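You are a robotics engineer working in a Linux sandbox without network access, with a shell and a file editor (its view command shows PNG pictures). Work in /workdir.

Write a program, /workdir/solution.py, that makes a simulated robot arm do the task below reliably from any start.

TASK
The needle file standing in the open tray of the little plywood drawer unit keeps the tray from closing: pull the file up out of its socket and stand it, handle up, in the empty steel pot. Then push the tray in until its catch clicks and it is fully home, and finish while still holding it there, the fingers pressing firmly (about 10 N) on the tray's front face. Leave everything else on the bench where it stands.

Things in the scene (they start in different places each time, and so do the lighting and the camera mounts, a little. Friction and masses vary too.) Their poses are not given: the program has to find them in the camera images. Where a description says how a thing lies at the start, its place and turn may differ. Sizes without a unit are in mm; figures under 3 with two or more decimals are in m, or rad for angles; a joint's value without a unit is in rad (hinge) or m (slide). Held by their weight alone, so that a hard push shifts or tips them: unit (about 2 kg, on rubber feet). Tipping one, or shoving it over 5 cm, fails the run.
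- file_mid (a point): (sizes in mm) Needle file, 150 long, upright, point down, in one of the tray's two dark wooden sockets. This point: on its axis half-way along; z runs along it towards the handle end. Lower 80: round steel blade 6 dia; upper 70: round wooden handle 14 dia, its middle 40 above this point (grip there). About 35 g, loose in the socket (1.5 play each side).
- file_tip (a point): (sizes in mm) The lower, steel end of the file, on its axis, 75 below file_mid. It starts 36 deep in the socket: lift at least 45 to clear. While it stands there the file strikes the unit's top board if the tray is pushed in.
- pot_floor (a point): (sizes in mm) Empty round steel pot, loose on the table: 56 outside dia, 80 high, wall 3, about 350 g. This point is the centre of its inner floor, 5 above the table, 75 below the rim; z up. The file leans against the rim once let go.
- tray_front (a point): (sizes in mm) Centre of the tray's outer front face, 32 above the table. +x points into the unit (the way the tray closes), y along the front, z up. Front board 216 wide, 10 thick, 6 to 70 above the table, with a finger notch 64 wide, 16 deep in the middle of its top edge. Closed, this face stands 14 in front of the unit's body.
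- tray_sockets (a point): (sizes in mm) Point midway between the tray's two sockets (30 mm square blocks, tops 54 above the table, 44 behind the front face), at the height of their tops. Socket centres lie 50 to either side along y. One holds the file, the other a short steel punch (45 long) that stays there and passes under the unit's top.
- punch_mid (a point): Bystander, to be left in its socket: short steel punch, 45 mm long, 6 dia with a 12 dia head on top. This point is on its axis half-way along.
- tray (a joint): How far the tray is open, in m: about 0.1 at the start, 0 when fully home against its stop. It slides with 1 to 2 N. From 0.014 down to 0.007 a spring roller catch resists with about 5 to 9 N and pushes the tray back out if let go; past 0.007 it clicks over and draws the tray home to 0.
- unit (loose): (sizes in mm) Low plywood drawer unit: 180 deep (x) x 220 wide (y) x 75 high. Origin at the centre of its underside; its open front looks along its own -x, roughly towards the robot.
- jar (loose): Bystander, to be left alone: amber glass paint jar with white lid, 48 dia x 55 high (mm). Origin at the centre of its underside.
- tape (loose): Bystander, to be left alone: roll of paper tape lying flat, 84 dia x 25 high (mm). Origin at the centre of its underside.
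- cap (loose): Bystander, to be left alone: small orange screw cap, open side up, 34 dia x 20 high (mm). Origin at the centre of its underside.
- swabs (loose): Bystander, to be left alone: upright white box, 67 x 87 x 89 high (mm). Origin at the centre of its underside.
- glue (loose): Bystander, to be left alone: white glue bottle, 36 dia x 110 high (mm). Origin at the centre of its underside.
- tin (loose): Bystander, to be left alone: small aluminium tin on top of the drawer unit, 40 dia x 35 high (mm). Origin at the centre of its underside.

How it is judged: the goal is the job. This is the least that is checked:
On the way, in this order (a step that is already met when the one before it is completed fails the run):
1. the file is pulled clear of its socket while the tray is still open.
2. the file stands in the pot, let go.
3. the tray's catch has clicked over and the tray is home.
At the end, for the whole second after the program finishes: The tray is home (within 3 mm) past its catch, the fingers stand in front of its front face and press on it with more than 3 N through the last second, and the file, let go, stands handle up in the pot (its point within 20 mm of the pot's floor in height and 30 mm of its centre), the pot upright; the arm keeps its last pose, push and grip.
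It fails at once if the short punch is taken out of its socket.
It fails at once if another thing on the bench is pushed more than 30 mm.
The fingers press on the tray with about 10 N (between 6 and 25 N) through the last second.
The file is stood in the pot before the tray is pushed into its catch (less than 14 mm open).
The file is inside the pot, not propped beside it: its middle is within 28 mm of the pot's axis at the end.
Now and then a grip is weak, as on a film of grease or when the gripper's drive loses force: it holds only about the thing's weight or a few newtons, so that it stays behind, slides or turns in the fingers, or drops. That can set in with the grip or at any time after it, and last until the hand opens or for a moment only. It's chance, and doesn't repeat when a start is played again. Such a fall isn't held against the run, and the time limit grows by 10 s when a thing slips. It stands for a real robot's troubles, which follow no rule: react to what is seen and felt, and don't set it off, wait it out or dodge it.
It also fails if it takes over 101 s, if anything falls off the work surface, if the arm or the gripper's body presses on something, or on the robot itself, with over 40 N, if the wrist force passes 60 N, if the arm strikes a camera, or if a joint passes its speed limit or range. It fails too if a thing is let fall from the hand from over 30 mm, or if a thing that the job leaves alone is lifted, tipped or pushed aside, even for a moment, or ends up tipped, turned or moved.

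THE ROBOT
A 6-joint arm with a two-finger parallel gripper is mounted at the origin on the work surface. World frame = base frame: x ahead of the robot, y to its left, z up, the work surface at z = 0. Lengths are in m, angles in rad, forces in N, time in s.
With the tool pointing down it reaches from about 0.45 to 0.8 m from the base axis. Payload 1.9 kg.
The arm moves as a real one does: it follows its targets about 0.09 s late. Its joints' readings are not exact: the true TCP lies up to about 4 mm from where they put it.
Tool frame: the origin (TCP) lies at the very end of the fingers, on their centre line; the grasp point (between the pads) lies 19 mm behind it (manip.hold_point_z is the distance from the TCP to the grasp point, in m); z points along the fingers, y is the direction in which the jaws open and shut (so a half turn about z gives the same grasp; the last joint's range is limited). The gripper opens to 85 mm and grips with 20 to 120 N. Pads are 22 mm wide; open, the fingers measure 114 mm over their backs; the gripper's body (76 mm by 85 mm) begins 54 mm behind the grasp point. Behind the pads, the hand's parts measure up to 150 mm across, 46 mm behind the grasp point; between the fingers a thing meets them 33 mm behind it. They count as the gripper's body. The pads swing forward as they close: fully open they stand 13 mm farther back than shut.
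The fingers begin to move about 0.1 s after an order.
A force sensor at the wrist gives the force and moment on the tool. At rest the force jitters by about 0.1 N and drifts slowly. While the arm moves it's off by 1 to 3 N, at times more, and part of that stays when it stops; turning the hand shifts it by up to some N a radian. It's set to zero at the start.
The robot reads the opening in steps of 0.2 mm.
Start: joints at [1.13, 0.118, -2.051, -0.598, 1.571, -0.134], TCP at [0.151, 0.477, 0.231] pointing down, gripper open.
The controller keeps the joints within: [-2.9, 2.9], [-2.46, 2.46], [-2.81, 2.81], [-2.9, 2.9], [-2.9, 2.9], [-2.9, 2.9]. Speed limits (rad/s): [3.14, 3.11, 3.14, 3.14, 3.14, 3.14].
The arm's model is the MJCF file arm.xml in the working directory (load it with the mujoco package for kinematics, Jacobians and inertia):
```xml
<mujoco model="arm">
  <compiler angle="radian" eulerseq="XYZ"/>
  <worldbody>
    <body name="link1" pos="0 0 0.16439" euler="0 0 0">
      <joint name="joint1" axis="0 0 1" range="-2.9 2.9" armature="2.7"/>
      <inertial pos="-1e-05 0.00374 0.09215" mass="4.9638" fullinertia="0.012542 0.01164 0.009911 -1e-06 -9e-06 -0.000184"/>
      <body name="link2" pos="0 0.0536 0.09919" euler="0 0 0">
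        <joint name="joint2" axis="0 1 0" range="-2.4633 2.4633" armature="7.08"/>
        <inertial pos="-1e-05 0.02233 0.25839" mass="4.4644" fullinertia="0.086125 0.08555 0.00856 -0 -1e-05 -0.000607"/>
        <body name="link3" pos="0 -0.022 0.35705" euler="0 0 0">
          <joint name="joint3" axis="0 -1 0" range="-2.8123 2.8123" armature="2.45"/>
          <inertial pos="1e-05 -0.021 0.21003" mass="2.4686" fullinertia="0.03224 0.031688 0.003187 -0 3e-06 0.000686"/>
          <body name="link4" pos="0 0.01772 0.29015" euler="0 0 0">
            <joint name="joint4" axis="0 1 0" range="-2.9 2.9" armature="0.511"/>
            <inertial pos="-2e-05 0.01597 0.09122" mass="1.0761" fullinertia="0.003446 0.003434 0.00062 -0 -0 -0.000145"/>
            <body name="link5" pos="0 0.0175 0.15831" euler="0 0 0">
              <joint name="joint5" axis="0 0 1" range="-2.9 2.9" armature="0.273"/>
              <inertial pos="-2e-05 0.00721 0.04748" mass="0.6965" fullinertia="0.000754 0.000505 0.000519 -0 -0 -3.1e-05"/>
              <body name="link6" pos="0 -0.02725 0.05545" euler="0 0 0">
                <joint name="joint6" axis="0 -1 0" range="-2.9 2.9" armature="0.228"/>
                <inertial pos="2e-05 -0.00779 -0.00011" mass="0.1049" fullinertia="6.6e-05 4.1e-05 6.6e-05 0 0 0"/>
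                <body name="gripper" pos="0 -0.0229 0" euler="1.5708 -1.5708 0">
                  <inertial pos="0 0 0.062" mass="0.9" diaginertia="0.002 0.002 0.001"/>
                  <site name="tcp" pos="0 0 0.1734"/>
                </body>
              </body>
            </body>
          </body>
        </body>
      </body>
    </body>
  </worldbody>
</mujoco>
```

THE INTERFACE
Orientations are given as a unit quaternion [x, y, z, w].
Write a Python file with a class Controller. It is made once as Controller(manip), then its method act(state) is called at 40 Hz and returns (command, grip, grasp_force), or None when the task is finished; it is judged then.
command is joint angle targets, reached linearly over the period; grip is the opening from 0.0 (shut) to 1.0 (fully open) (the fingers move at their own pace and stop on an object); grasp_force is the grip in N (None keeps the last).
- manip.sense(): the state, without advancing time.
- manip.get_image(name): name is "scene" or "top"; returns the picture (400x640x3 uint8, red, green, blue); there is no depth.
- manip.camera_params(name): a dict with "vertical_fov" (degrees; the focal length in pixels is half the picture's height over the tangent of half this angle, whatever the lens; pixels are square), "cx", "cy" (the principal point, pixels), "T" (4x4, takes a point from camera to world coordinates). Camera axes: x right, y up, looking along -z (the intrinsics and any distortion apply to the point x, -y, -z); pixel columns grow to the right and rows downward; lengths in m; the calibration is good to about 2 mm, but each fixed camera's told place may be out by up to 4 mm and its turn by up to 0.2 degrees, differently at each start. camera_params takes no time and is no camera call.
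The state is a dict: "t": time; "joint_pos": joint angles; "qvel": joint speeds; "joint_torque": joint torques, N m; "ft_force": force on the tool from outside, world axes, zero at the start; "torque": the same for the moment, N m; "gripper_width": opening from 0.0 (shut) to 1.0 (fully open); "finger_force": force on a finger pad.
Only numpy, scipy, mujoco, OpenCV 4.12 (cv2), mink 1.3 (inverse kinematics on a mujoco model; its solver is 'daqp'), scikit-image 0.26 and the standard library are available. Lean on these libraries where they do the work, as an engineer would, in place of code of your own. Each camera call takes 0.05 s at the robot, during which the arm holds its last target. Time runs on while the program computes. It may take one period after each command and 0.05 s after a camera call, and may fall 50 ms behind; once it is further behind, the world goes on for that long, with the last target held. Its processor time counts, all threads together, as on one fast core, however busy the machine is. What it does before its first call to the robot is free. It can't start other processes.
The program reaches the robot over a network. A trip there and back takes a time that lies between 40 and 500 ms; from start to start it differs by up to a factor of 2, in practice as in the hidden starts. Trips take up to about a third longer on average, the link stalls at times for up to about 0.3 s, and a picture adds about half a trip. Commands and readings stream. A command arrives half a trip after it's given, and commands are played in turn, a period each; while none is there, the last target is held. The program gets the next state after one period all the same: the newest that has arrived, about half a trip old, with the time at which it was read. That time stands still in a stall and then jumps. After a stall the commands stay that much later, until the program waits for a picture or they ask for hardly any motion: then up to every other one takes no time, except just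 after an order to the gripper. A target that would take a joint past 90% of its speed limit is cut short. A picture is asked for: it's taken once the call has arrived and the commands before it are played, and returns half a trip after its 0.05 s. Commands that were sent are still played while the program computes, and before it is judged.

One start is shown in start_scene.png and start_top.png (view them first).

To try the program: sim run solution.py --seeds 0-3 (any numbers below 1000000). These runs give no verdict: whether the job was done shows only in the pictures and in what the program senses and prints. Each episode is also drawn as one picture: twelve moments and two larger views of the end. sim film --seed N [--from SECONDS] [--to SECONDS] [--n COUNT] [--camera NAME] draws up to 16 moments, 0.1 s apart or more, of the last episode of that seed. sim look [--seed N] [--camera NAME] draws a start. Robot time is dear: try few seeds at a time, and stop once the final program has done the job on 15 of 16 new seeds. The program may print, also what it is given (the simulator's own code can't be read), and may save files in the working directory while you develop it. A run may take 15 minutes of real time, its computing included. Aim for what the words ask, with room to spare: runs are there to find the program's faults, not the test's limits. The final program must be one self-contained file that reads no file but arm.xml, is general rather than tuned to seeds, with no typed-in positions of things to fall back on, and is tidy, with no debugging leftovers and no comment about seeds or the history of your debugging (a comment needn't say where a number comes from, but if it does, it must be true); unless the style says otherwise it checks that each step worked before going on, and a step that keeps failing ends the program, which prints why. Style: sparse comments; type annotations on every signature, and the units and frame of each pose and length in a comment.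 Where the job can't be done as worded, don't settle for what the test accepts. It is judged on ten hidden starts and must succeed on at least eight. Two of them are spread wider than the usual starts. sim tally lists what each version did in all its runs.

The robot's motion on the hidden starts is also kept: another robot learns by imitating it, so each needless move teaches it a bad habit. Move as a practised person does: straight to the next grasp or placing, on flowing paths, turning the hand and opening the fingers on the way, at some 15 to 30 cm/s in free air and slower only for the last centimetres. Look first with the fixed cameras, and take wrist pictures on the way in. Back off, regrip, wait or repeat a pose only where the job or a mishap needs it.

View /workdir/start_scene.png

View /workdir/start_top.png

```bash
cd /workdir; ls -la; sim --help; sim run --help; sim look --help; sim film --help; nproc
```

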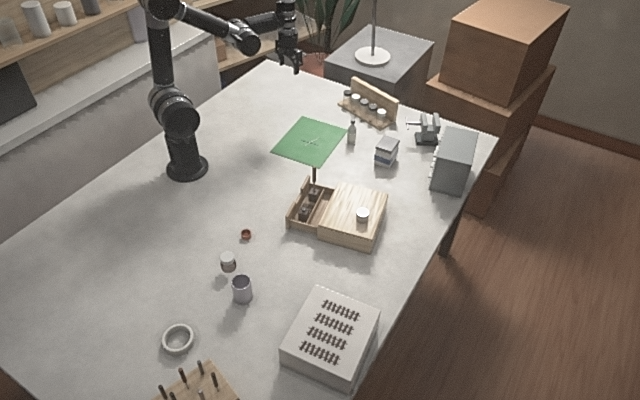

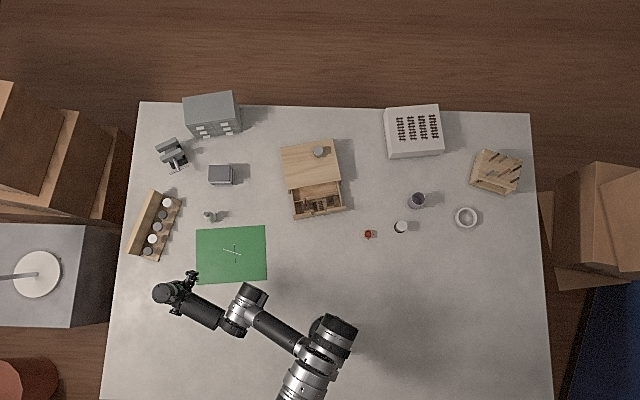

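```text
total 768
drwxr-xr-x  3 agent agent   4096 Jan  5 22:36 .
drwxr-xr-x 23 root  root    4096 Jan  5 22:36 ..
-rw-r--r--  1 agent agent   2075 Jan  1  1970 arm.xml
drwxr-xr-x  2 agent agent   4096 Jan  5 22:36 pics
-rw-r--r--  1 agent agent 367536 Jan  1  1970 start_scene.png
-rw-r--r--  1 agent agent 397796 Jan  1  1970 start_top.png
usage: sim [-h] {run,look,film,tally} ...

positional arguments:
  {run,look,film,tally}

options:
  -h, --help            show this help message and exit
usage: sim run [-h] [--seeds SEEDS] [--film] program

positional arguments:
  program

options:
  -h, --help     show this help message and exit
  --seeds SEEDS
  --film
usage: sim look [-h] [--seed SEED] [--camera CAMERA]

options:
  -h, --help       show this help message and exit
  --seed SEED
  --camera CAMERA
usage: sim film [-h] [--seed SEED] [--from START] [--to STOP] [--n N]
                [--camera CAMERA]

options:
  -h, --help       show this help message and exit
  --seed SEED
  --from START
  --to STOP
  --n N
  --camera CAMERA
4
```

```bash
cd /workdir; mkdir -p data; cat > grab.py <<'E'
import numpy as np, pickle, time, os
class Controller:
    def __init__(s, m):
        d={}
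        for n in ('scene','top'):
            d[n]=[m.get_image(n) for _ in range(2)]; d[n+'_p']=m.camera_params(n)
        d['s']=m.sense()
        print(d['scene_p'],d['top_p'],d['s'],m.hold_point_z,[a for a in dir(m) if a[0]!='_'])
        f='data/g_%d.pkl'%time.time_ns()
        print('FILE',f)
        pickle.dump(d,open(f,'wb'))
    def act(s,st): return None
E
time sim run grab.py --seeds 0-1; time sim look --seed 2; ls pics data
```

```text
seed 0: ran (2.88 s)
  peaks (forces smoothed over 0.04 s; joint_speed as a share of its limit): {'wrist_N': 0.02, 'joint_speed': 0.0}
  printed:
    {'vertical_fov': 46.0391353186267, 'cx': 315.7711269161308, 'cy': 196.21961193188125, 'T': array([[ 8.52349669e-01, -3.78583498e-01,  3.60797141e-01,
             1.08510283e+00],
           [ 5.22971807e-01,  6.16060213e-01, -5.89041852e-01,
            -8.80570212e-01],
           [ 7.28760844e-04,  6.90756360e-01,  7.23087214e-01,
             1.20222388e+00],
           [ 0.00000000e+00,  0.00000000e+00,  0.00000000e+00,
             1.00000000e+00]])} {'vertical_fov': 50.57480555633369, 'cx': 320.57646354205514, 'cy': 191.58152741128228, 'T': array([[-0.01819392,  0.97633481, -0.21549786,  0.18205062],
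           [-0.99983221, -0.01822489,  0.00184349,  0.02419385],
           [-0.00212756,  0.21549525,  0.97650257,  1.68067269],
           [ 0.        ,  0.        ,  0.        ,  1.        ]])} {'t': 1.4667, 'joint_pos': array([ 1.12998438,  0.11821663, -2.0513912 , -0.59756381,  1.57079182,
           -0.13398981]), 'qvel': array([ 4.21534041e-05, -2.63754690e-04, -3.07177808e-04, -5.23332889e-04,
           -2.62721265e-04,  2.73231126e-04]), 'joint_torque': array([ 1.98473028e-02, -2.86204249e+01,  1.50983790e+01, -4.38880050e+00,
           -3.70796516e-03, -1.25159872e-02]), 'ft_force': array([0.02660958, 0.02828116, 0.03610866]), 'torque': array([-0.01231039,  0.00320069,  0.00956642]), 'finger_force': 0.0, 'gripper_width': 1.0006908665105385} 0.0187 ['IKError', 'camera_params', 'get_image', 'hold_point_z', 'sense']
    FILE data/g_1799188694272972386.pkl
seed 1: ran (2.85 s)
  peaks (forces smoothed over 0.04 s; joint_speed as a share of its limit): {'wrist_N': 0.02, 'joint_speed': 0.0}
  printed:
    {'vertical_fov': 46.0391353186267, 'cx': 315.7711269161308, 'cy': 196.21961193188125, 'T': array([[ 0.85613908, -0.36748381,  0.36329263,  1.08703102],
           [ 0.51670567,  0.60007073, -0.61068025, -0.90256817],
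           [ 0.00641383,  0.71054259,  0.70362497,  1.16576473],
           [ 0.        ,  0.        ,  0.        ,  1.        ]])} {'vertical_fov': 50.57480555633369, 'cx': 320.57646354205514, 'cy': 191.58152741128228, 'T': array([[-3.37732341e-02,  9.74818419e-01, -2.20427809e-01,
             1.67018153e-01],
           [-9.99394191e-01, -3.47948783e-02, -7.52692233e-04,
             3.40114308e-02],
           [-8.40349705e-03,  2.20268851e-01,  9.75403001e-01,
             1.70332008e+00],
           [ 0.00000000e+00,  0.00000000e+00,  0.00000000e+00,
             1.00000000e+00]])} {'t': 1.4417, 'joint_pos': array([ 1.13001096,  0.11821292, -2.05139915, -0.59757864,  1.57080216,
           -0.13400234]), 'qvel': array([-1.13562879e-05, -2.42505337e-04,  9.72509483e-04,  2.26463459e-05,
            3.02743615e-05, -4.09848433e-04]), 'joint_torque': array([-2.78324408e-03, -2.86186554e+01,  1.50951662e+01, -4.40295311e+00,
            1.23505903e-03,  5.37138041e-03]), 'ft_force': array([-0.03478496,  0.05284824,  0.07122394]), 'torque': array([ 0.00544516,  0.00354169, -0.00566657]), 'finger_force': 0.0, 'gripper_width': 1.0006908665105385} 0.0187 ['IKError', 'camera_params', 'get_image', 'hold_point_z', 'sense']
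    FILE data/g_1799188694094990921.pkl
2 run
picture: /workdir/pics/look_1.png
data:
g_1799188694094990921.pkl
g_1799188694272972386.pkl

pics:
look_1.png

real	0m4.959s
user	0m0.027s
sys	0m0.004s

real	0m2.141s
user	0m0.021s
sys	0m0.009s
```

View /workdir/pics/look_1.png

```bash
cd /workdir; python -c "
import cv2
a=cv2.imread('start_scene.png')[150:320,200:410];b=cv2.imread('start_top.png')[110:260,260:450]
a=cv2.resize(a,None,fx=6,fy=6,interpolation=cv2.INTER_CUBIC);b=cv2.resize(b,None,fx=6.6,fy=6.6,interpolation=cv2.INTER_CUBIC)
cv2.imwrite('pics/a.png',a);cv2.imwrite('pics/b.png',b)"; sim tally
```

View /workdir/pics/a.png

View /workdir/pics/b.png

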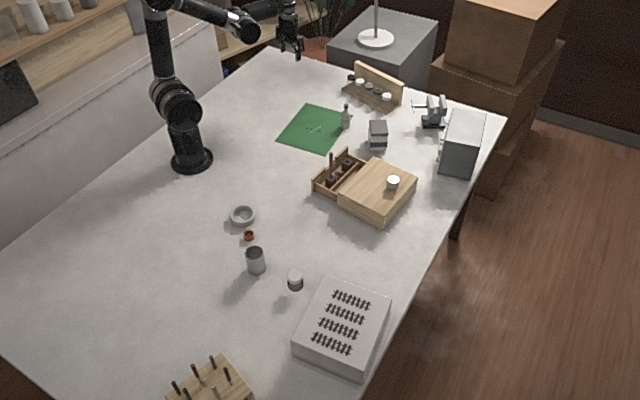

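```text
version 1, grab.py: 2 runs, on seeds 0-1; peak wrist force 0 N, highest fall 0 mm, largest shift of a thing to be left alone 0 mm
The program as it stands hasn't run.
```

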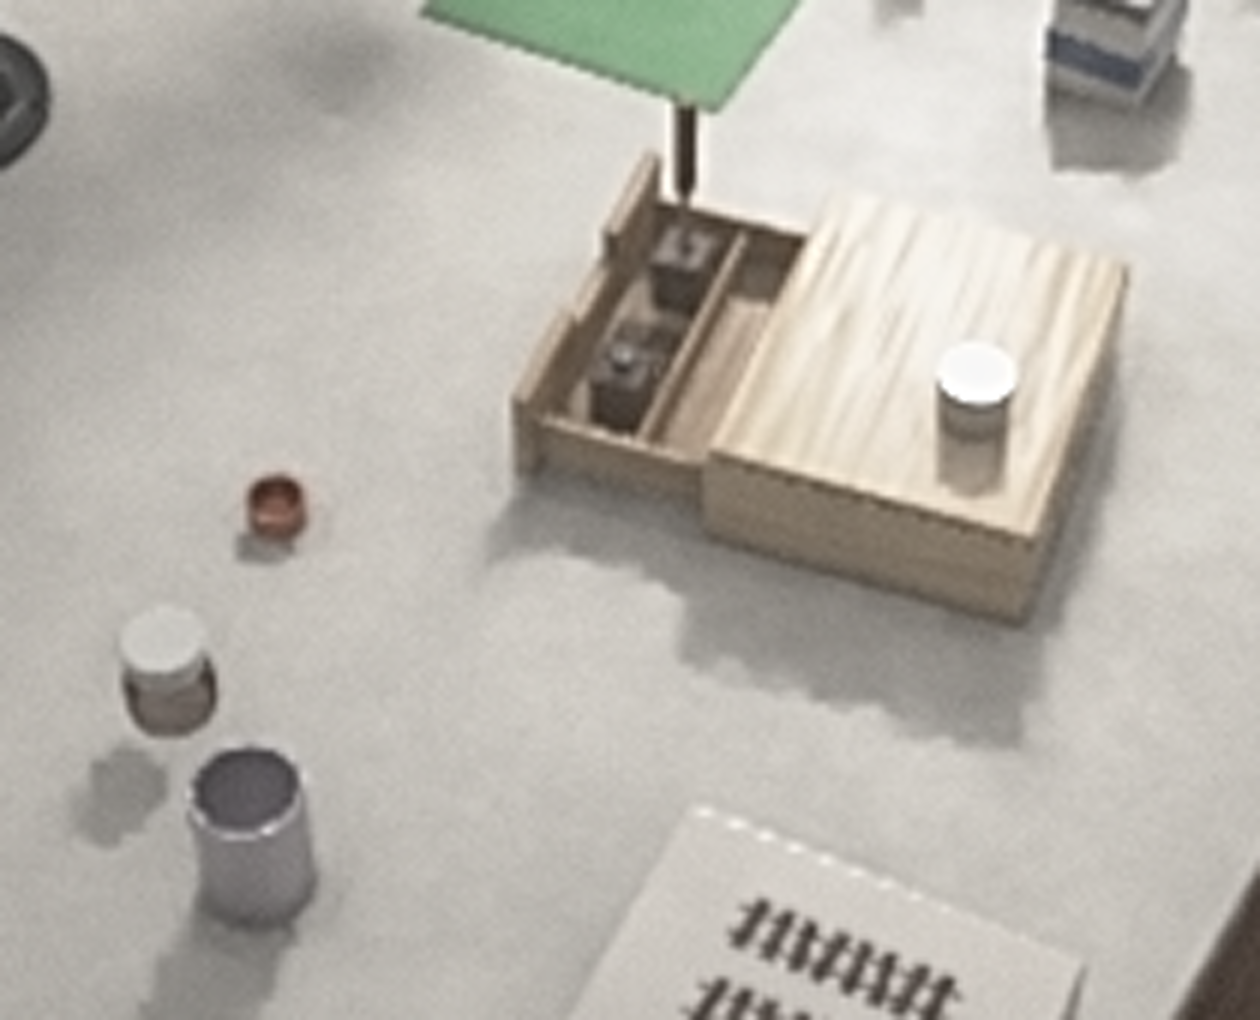

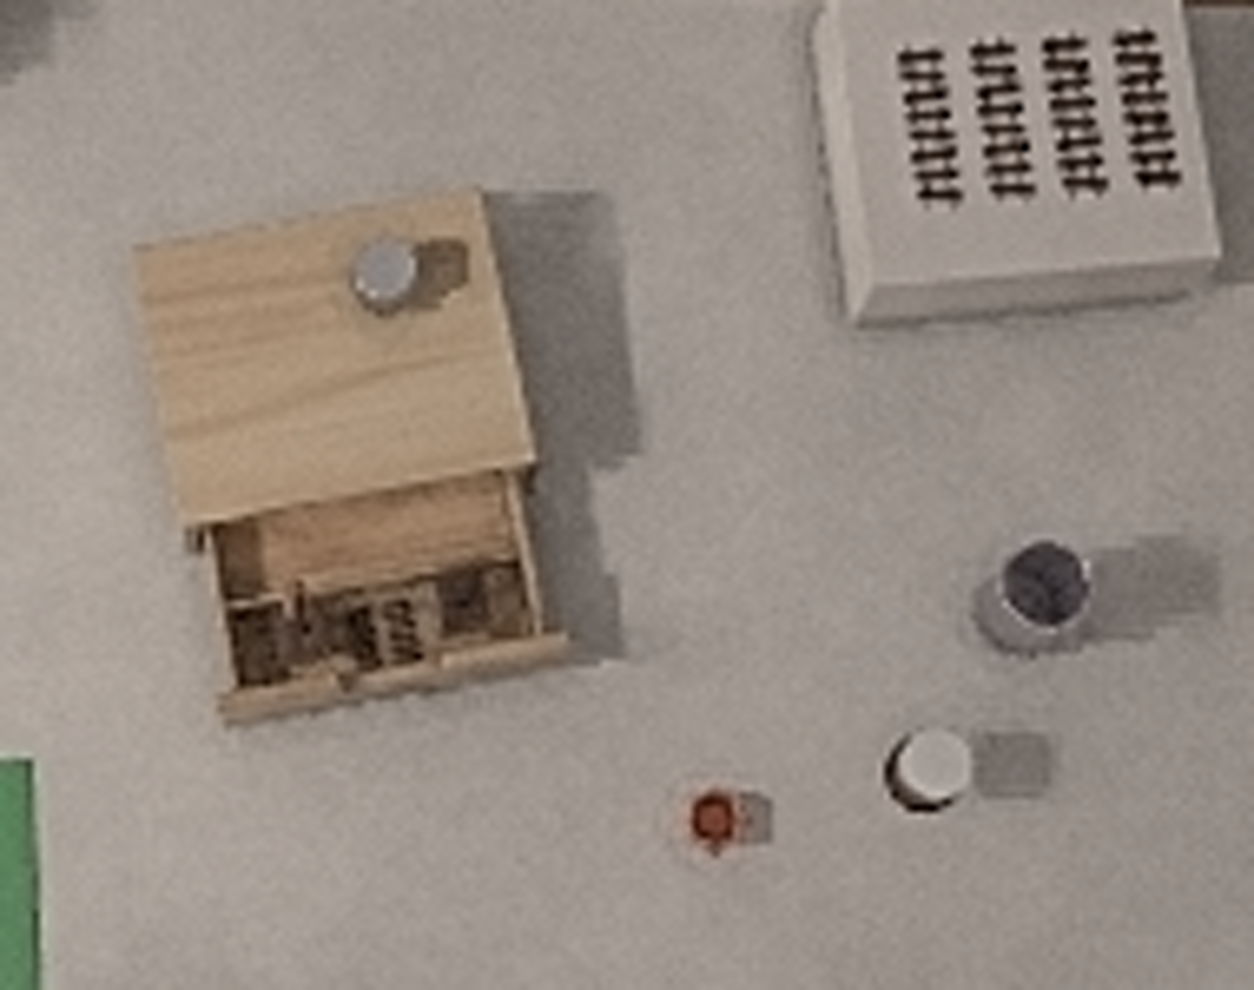

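```bash
cd /workdir; mv data/g_1799188694272972386.pkl data/s0.pkl; mv data/g_1799188694094990921.pkl data/s1.pkl
sed -i 's/range(2)/range(1)/; /hold_point_z/d' grab.py
cat > collect.sh <<'E'
sim run grab.py --seeds $1 | awk '/^seed/{s=$2; sub(":","",s)} /FILE/{system("mv "$2" data/s"s".pkl")}'
E
sh collect.sh 2-23; ls data pics
cat > mont.py <<'E'
import pickle,cv2,numpy as np
for n,(sl) in (('scene',np.s_[60:380,120:520]),('top',np.s_[50:370,120:520])):
    ims=[pickle.load(open(f'data/s{i}.pkl','rb'))[n][0][sl][:,:,::-1] for i in range(24)]
    cv2.imwrite(f'pics/m_{n}.png',np.vstack([np.hstack(ims[i:i+5]) for i in range(0,20,5)]))
E
python mont.py
```

View /workdir/pics/m_scene.png

View /workdir/pics/m_top.png

```text
data:
s0.pkl
s1.pkl
s10.pkl
s11.pkl
s12.pkl
s13.pkl
s14.pkl
s15.pkl
s16.pkl
s17.pkl
s18.pkl
s19.pkl
s2.pkl
s20.pkl
s21.pkl
s22.pkl
s23.pkl
s3.pkl
s4.pkl
s5.pkl
s6.pkl
s7.pkl
s8.pkl
s9.pkl

pics:
a.png
b.png
look_1.png
```

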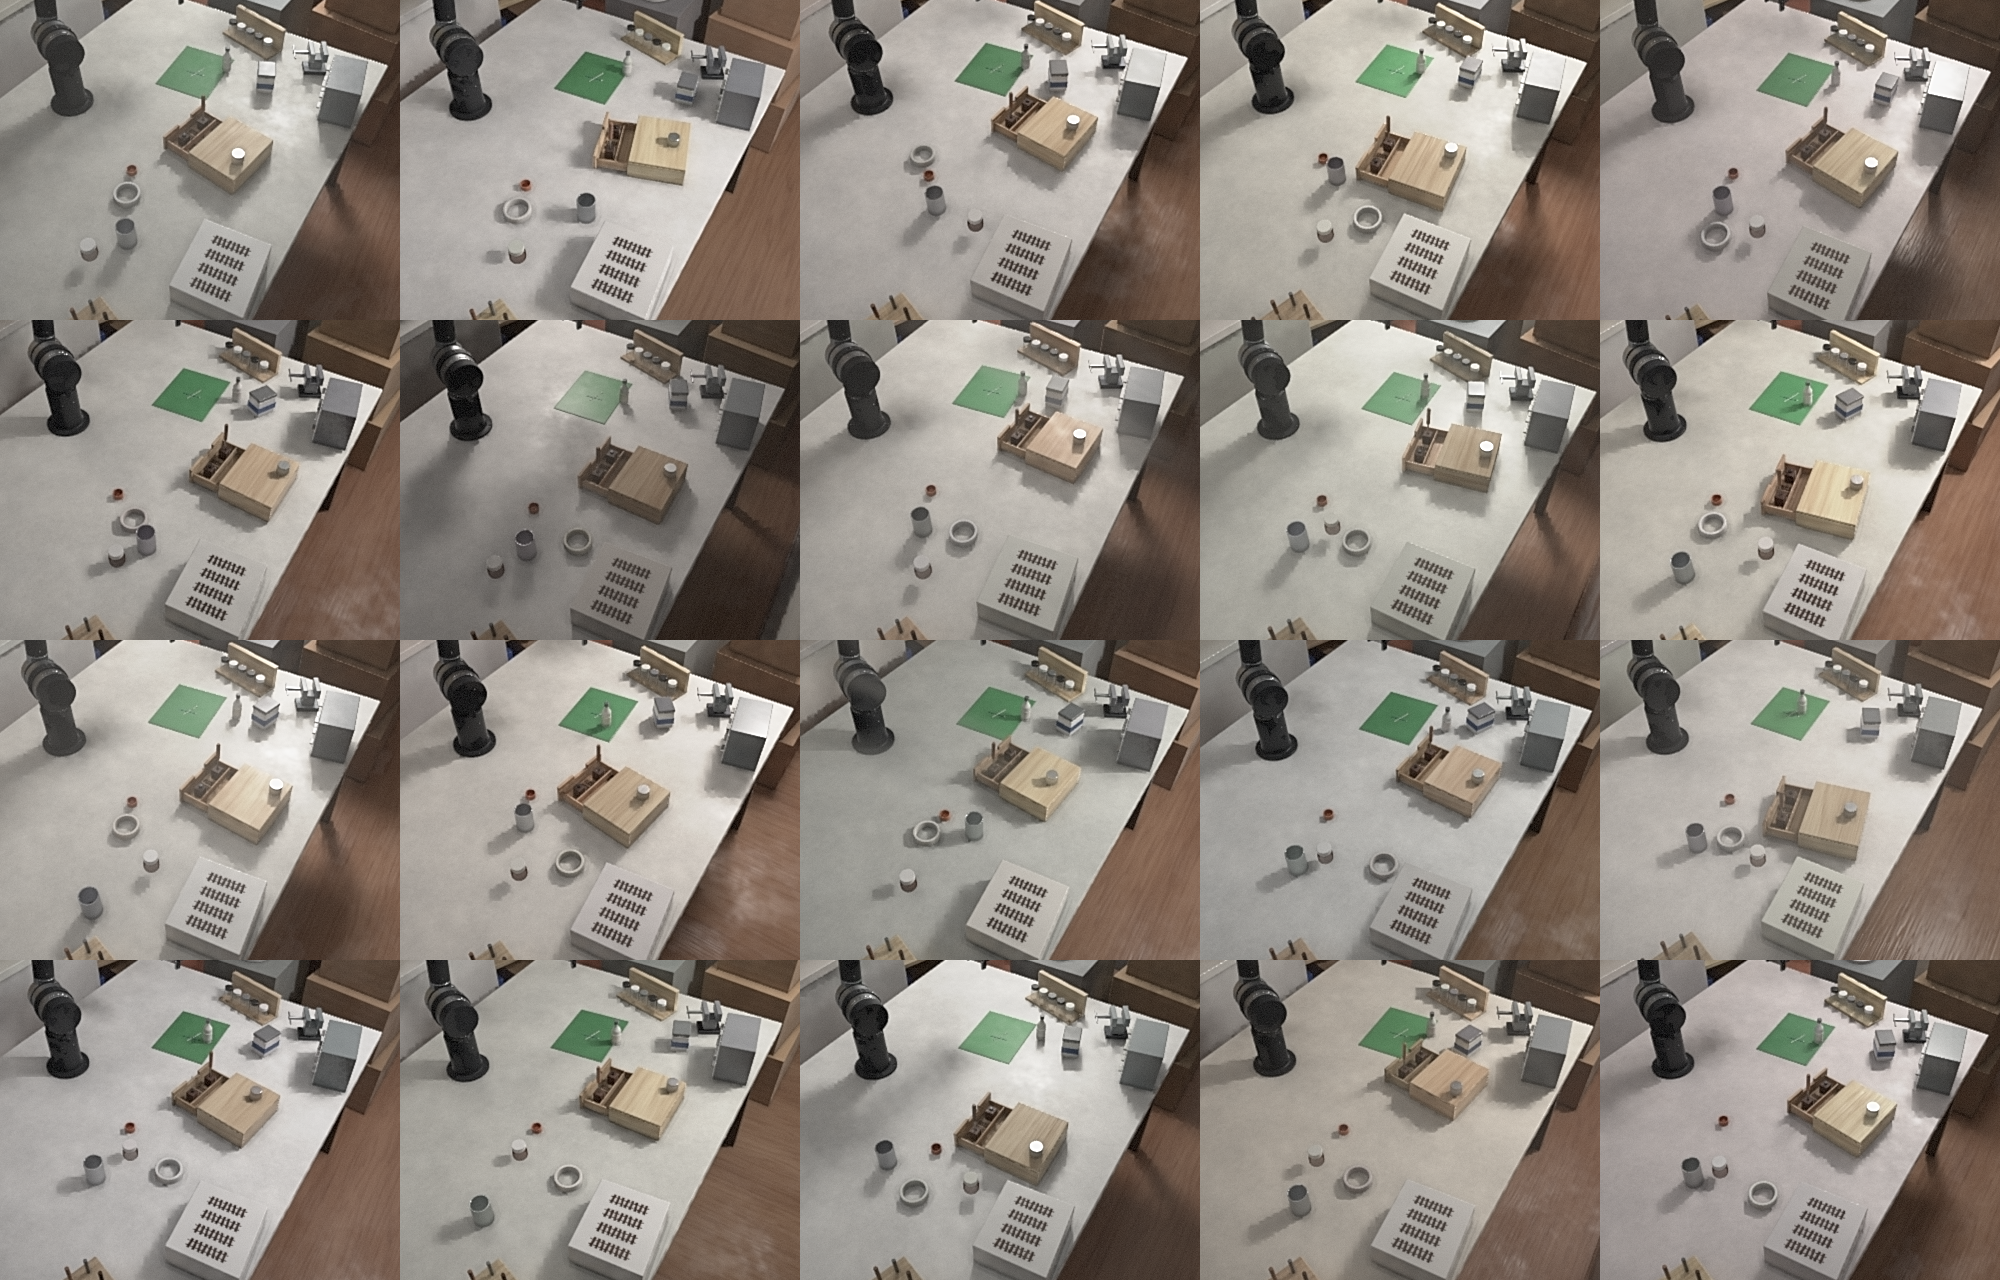

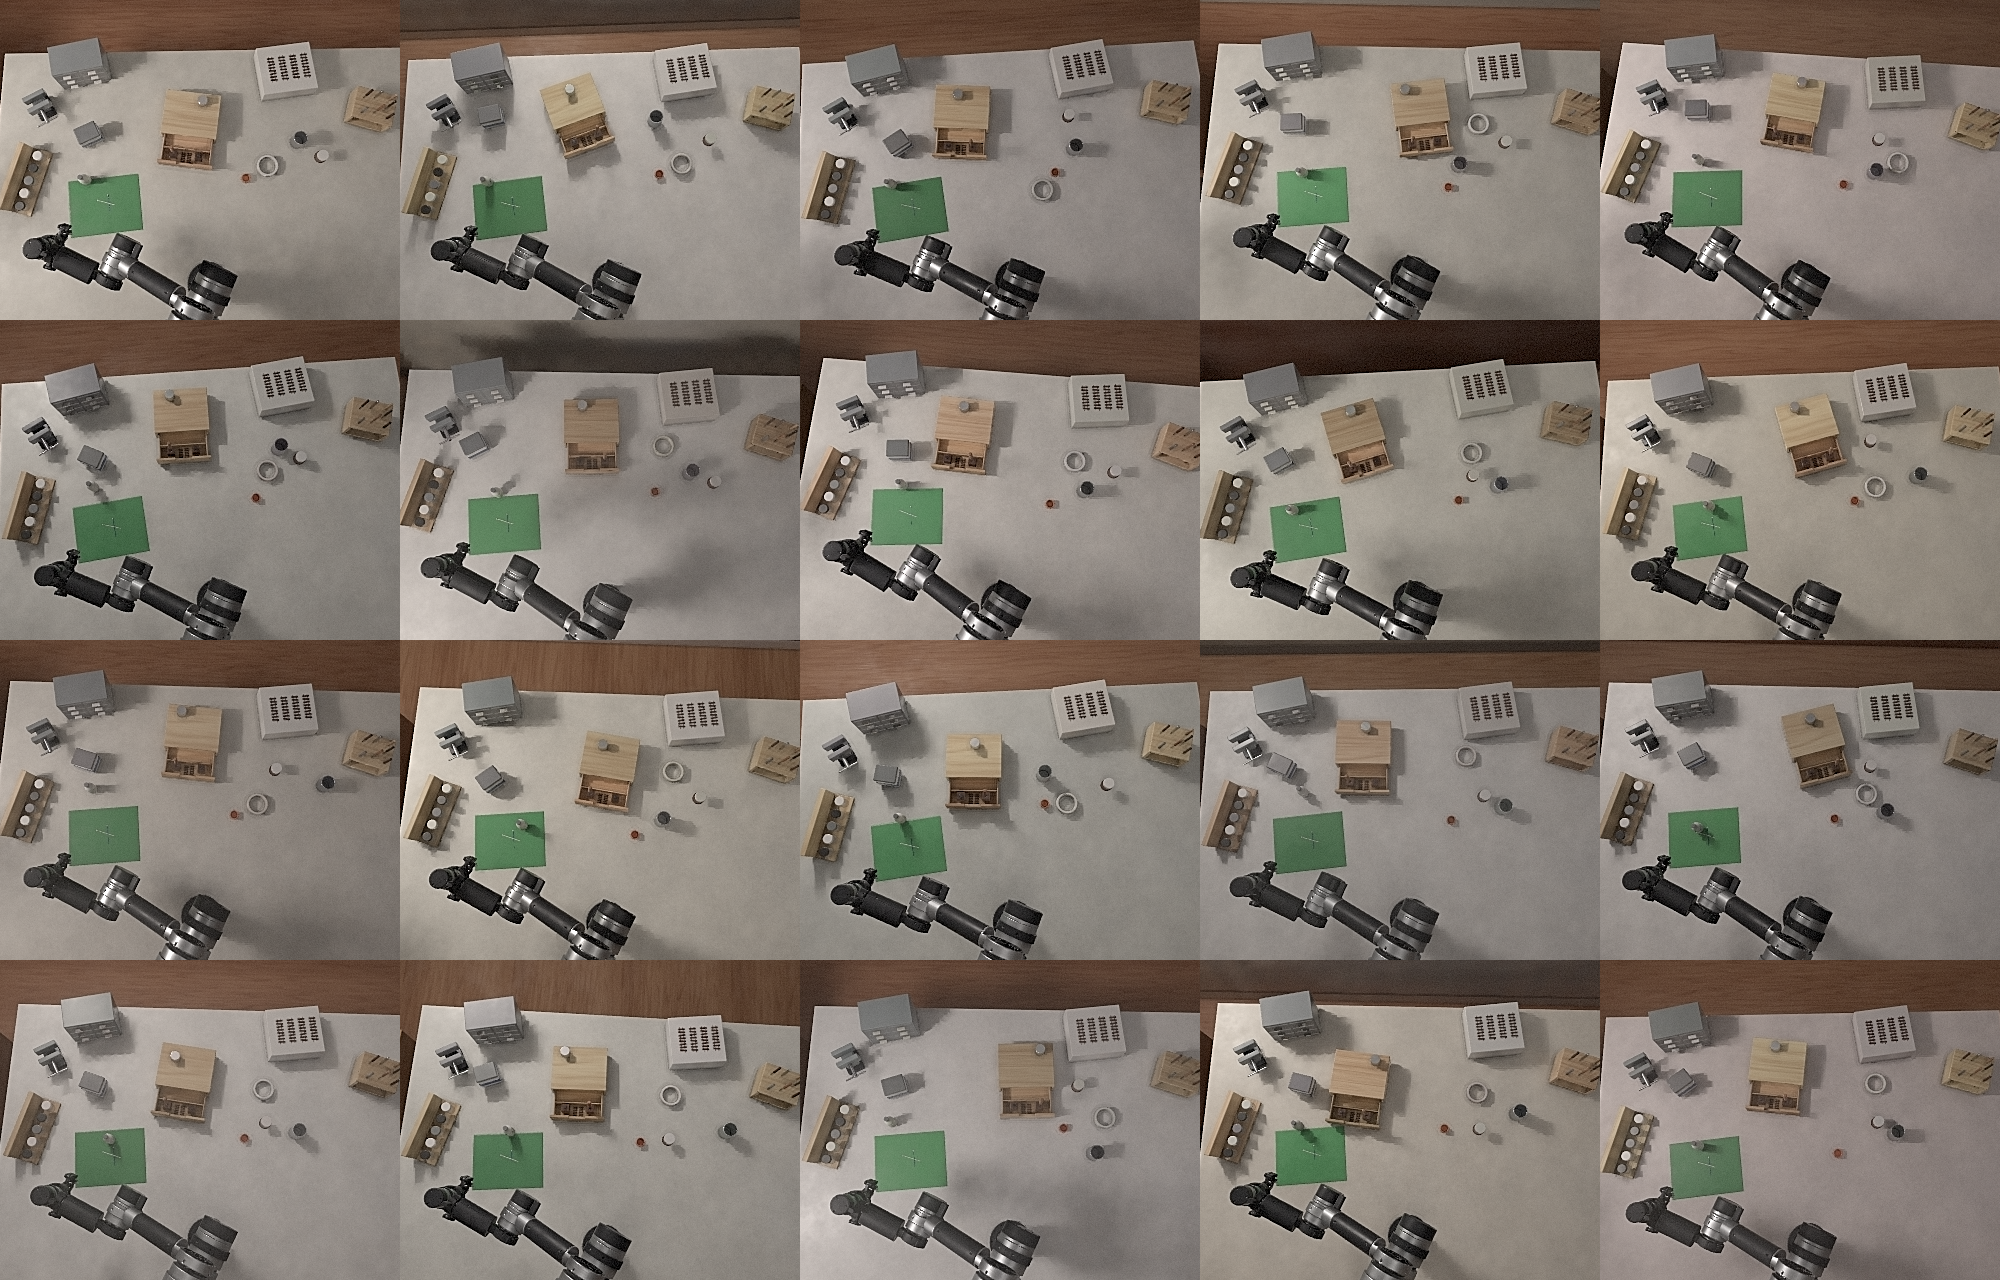

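```bash
cd /workdir; cat > t1.py <<'E'
import pickle,cv2,numpy as np
def proj(p,X):
    T=p['T'];c=(X-T[:3,3])@T[:3,:3];f=200/np.tan(np.radians(p['vertical_fov'])/2)
    return np.stack([p['cx']+f*c[...,0]/-c[...,2],p['cy']-f*c[...,1]/-c[...,2]],-1)
rows=[]
for s in (0,6,18):
    d=pickle.load(open(f'data/s{s}.pkl','rb'));r=[]
    for n in ('scene','top'):
        x,y=np.meshgrid(np.arange(1.1,0.1,-.002),np.arange(.95,-.95,-.002),indexing='ij')
        uv=proj(d[n+'_p'],np.stack([x,y,0*x],-1)).astype('f')
        r.append(cv2.remap(d[n][0],uv[...,0],uv[...,1],cv2.INTER_CUBIC)[...,::-1])
    rows.append(np.hstack(r))
cv2.imwrite('pics/a.png',np.vstack(rows))
rows=[]
for s in (1,6,9,14,17,18):
    d=pickle.load(open(f'data/s{s}.pkl','rb'));r=[]
    for n in ('scene','top'):
        u,v=proj(d[n+'_p'],np.array([.66,0.04,.05])).astype(int)
        im=d[n][0][v-70:v+70,u-80:u+80]
        f=im.astype('f')+8; w=np.log(f[...,0]/f[...,2])
        w=np.clip((w-np.median(w))*400+40,0,255).astype('u1')
        r+=[cv2.resize(i,None,fx=2,fy=2,interpolation=cv2.INTER_CUBIC) for i in (im[...,::-1],np.dstack([w]*3))]
    rows.append(np.vstack(r))
cv2.imwrite('pics/b.png',np.hstack(rows))
E
python t1.py
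```

View /workdir/pics/a.png

View /workdir/pics/b.png

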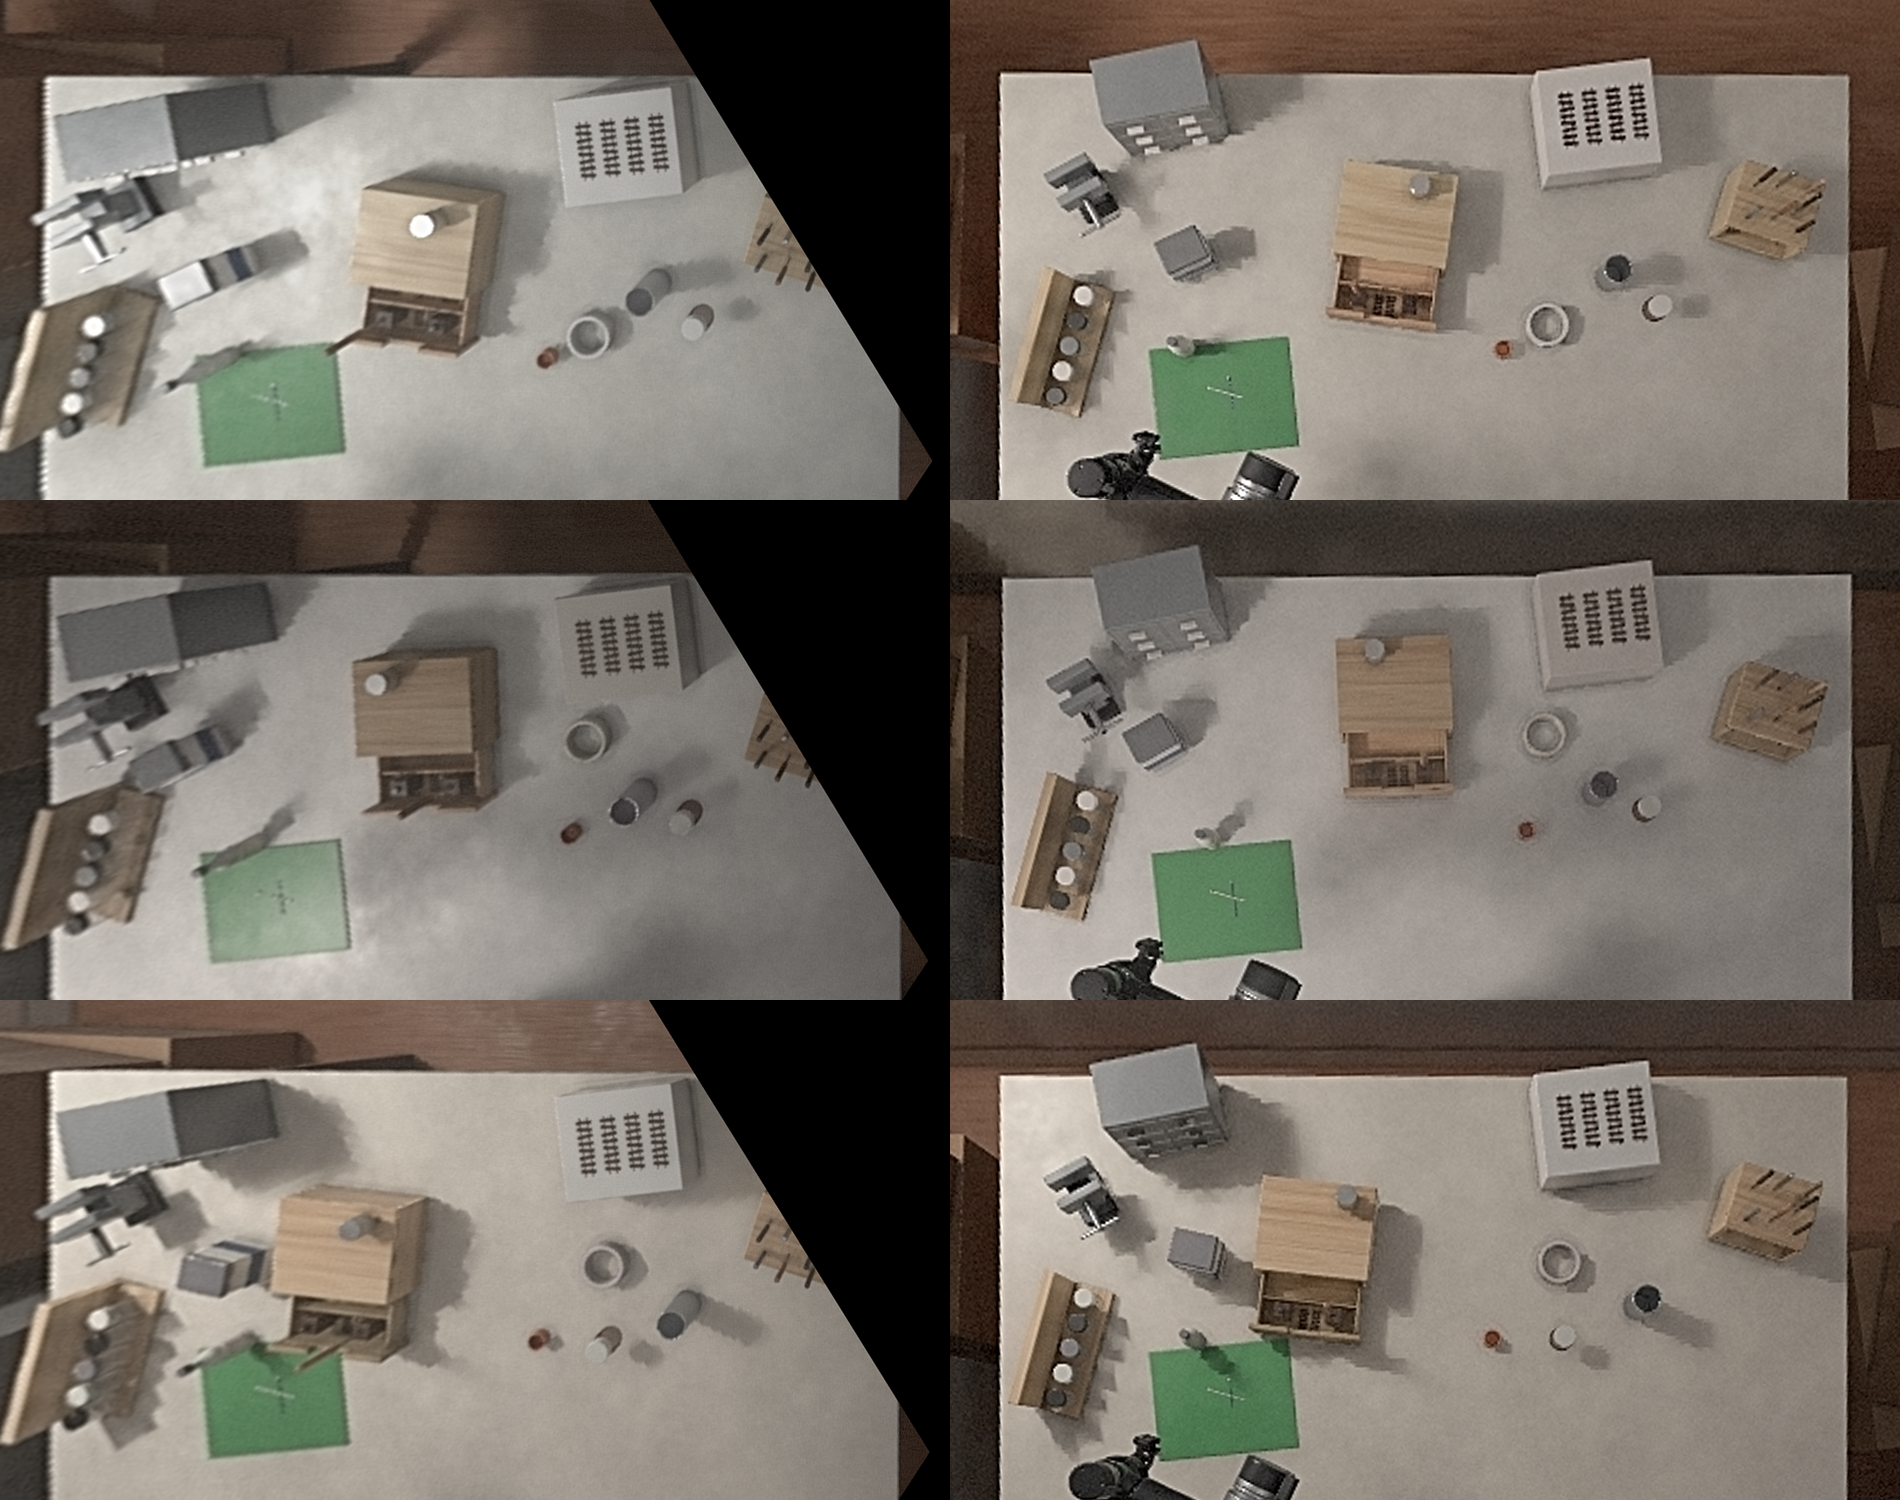

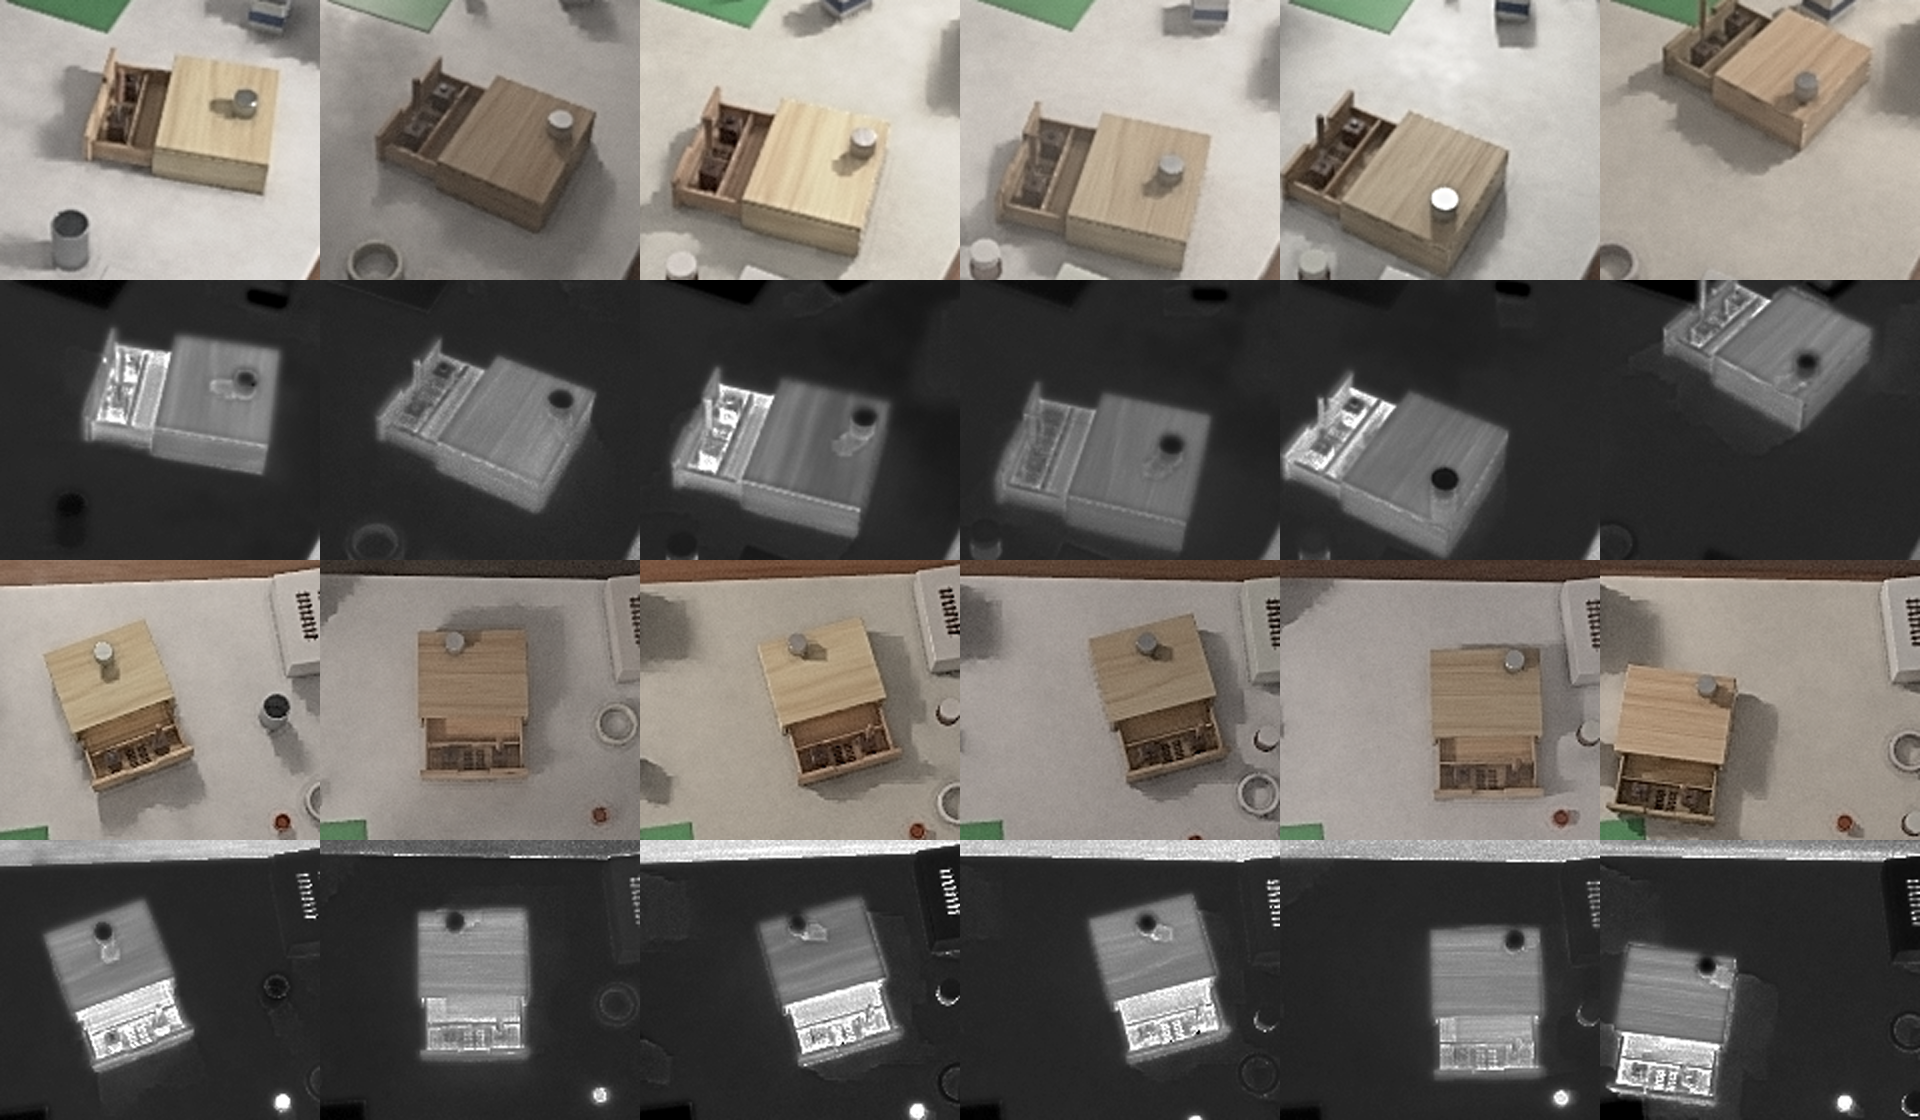

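```bash
cd /workdir; cat > t2.py <<'E'
import pickle,cv2,numpy as np
from scipy.ndimage import map_coordinates as mc, gaussian_filter1d as gf
np.set_printoptions(precision=1,suppress=True,linewidth=150)
def proj(p,X):
    T=p['T'];c=(X-T[:3,3])@T[:3,:3];f=200/np.tan(np.radians(p['vertical_fov'])/2)
    return np.stack([p['cx']+f*c[...,0]/-c[...,2],p['cy']-f*c[...,1]/-c[...,2]],-1)
R=[]
for s in range(24):
    d=pickle.load(open(f'data/s{s}.pkl','rb'));r=[]
    for n in ('scene','top'):
        g=d[n][0].astype('f').mean(2);o=np.arange(-.025,.025,.0002)
        for a,b,nn in (((.95,-.15),(.95,.3),(1,0)),((0.05,.85),(.2,.85),(0,1)) if n=='scene' else ((.55,.85),(.9,.85),(0,1)),((.1,-.85),(.25,-.85),(0,1)) if n=='scene' else ((.3,-.85),(.9,-.85),(0,1))):
            P=np.linspace(a,b,150)[:,None]+o[None,:,None]*np.array(nn);P=np.dstack([P,0*P[...,0]])
            uv=proj(d[n+'_p'],P);v=mc(g,[uv[...,1],uv[...,0]],order=1).mean(0)
            r.append(o[np.argmax(abs(gf(v,8,order=1)))]*1e3)
    R.append(r);print(s,np.array(r),d['s']['t'])
print(np.mean(R,0),np.std(R,0))
import mujoco
m=mujoco.MjModel.from_xml_path('arm.xml');D=mujoco.MjData(m);D.qpos[:]=d['s']['joint_pos'];D.qpos[0]=0;mujoco.mj_forward(m,D);print(D.site_xmat.reshape(3,3).round(2).tolist(),D.site_xpos*1e3)
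E
python t2.py
```

```text
0 [-4.2 15.8  2.8  3.   1.4  3.6] 1.4667
1 [ 4.8  0.2  2.4 -5.   8.  13.8] 1.4417
2 [-1.2 10.2  5.2  6.8  1.4  1.2] 0.7
3 [-1.4 -7.6 -0.  -0.  -4.  -3.2] 0.5667
4 [-6.   6.8  1.  -6.  -4.8  1.2] 0.825
5 [ 1.  -3.2 -1.6 -2.  -1.8  3.2] 0.725
6 [-1.2 -2.4  0.2 -2.4 -4.  -2.6] 0.725
7 [-2.2  4.4  3.  -1.2 -2.2  0.2] 0.725
8 [  4.6 -12.8  -1.   -0.2  -2.   -0.2] 0.6833
9 [-1.4  9.8  4.6  4.6 -0.2  2.8] 0.8917
10 [ 2.4  2.2  4.2 -2.  -1.2  3.2] 0.5917
11 [-5.  -4.2 -2.4 -7.2 -1.4  1.2] 0.7
12 [  8.4 -13.2   0.4   0.8   1.8   6.4] 0.8417
13 [ 0.4 -4.6  0.6  3.6  1.2  1.2] 0.7167
14 [-1.2  8.2  4.4 -3.2  2.8  4.2] 0.5833
15 [ 4.8  5.6  3.6 -3.4  2.6  6.4] 0.65
16 [ 6.4  4.   5.4 -2.4 -7.  -4. ] 0.55
17 [ 0.6 -4.4  0.2 -7.6  4.4  9.2] 0.5083
18 [ 6.8  0.6  4.4 -1.4  1.2  6.8] 0.725
19 [-5.2  2.8  2.4 -0.4  3.8  9.4] 0.6333
20 [ 2.2 -7.2 -1.6 -2.4 -5.4 -5.2] 0.6
21 [-0.4  9.6  3.2  4.6  7.6  7.6] 0.8583
22 [-4.4  5.4  4.6 -0.8 -1.4 -0.2] 0.7083
23 [-2.   1.8  3.8 -0.4 -5.2 -3. ] 0.5417
[ 0.3  1.2  2.1 -1.  -0.2  2.6] [4.  7.2 2.3 3.6 3.9 4.6]
[[0.99, 0.13, -0.0], [0.13, -0.99, 0.0], [-0.0, -0.0, -1.0]] [[495.3  66.8 230.8]]
```

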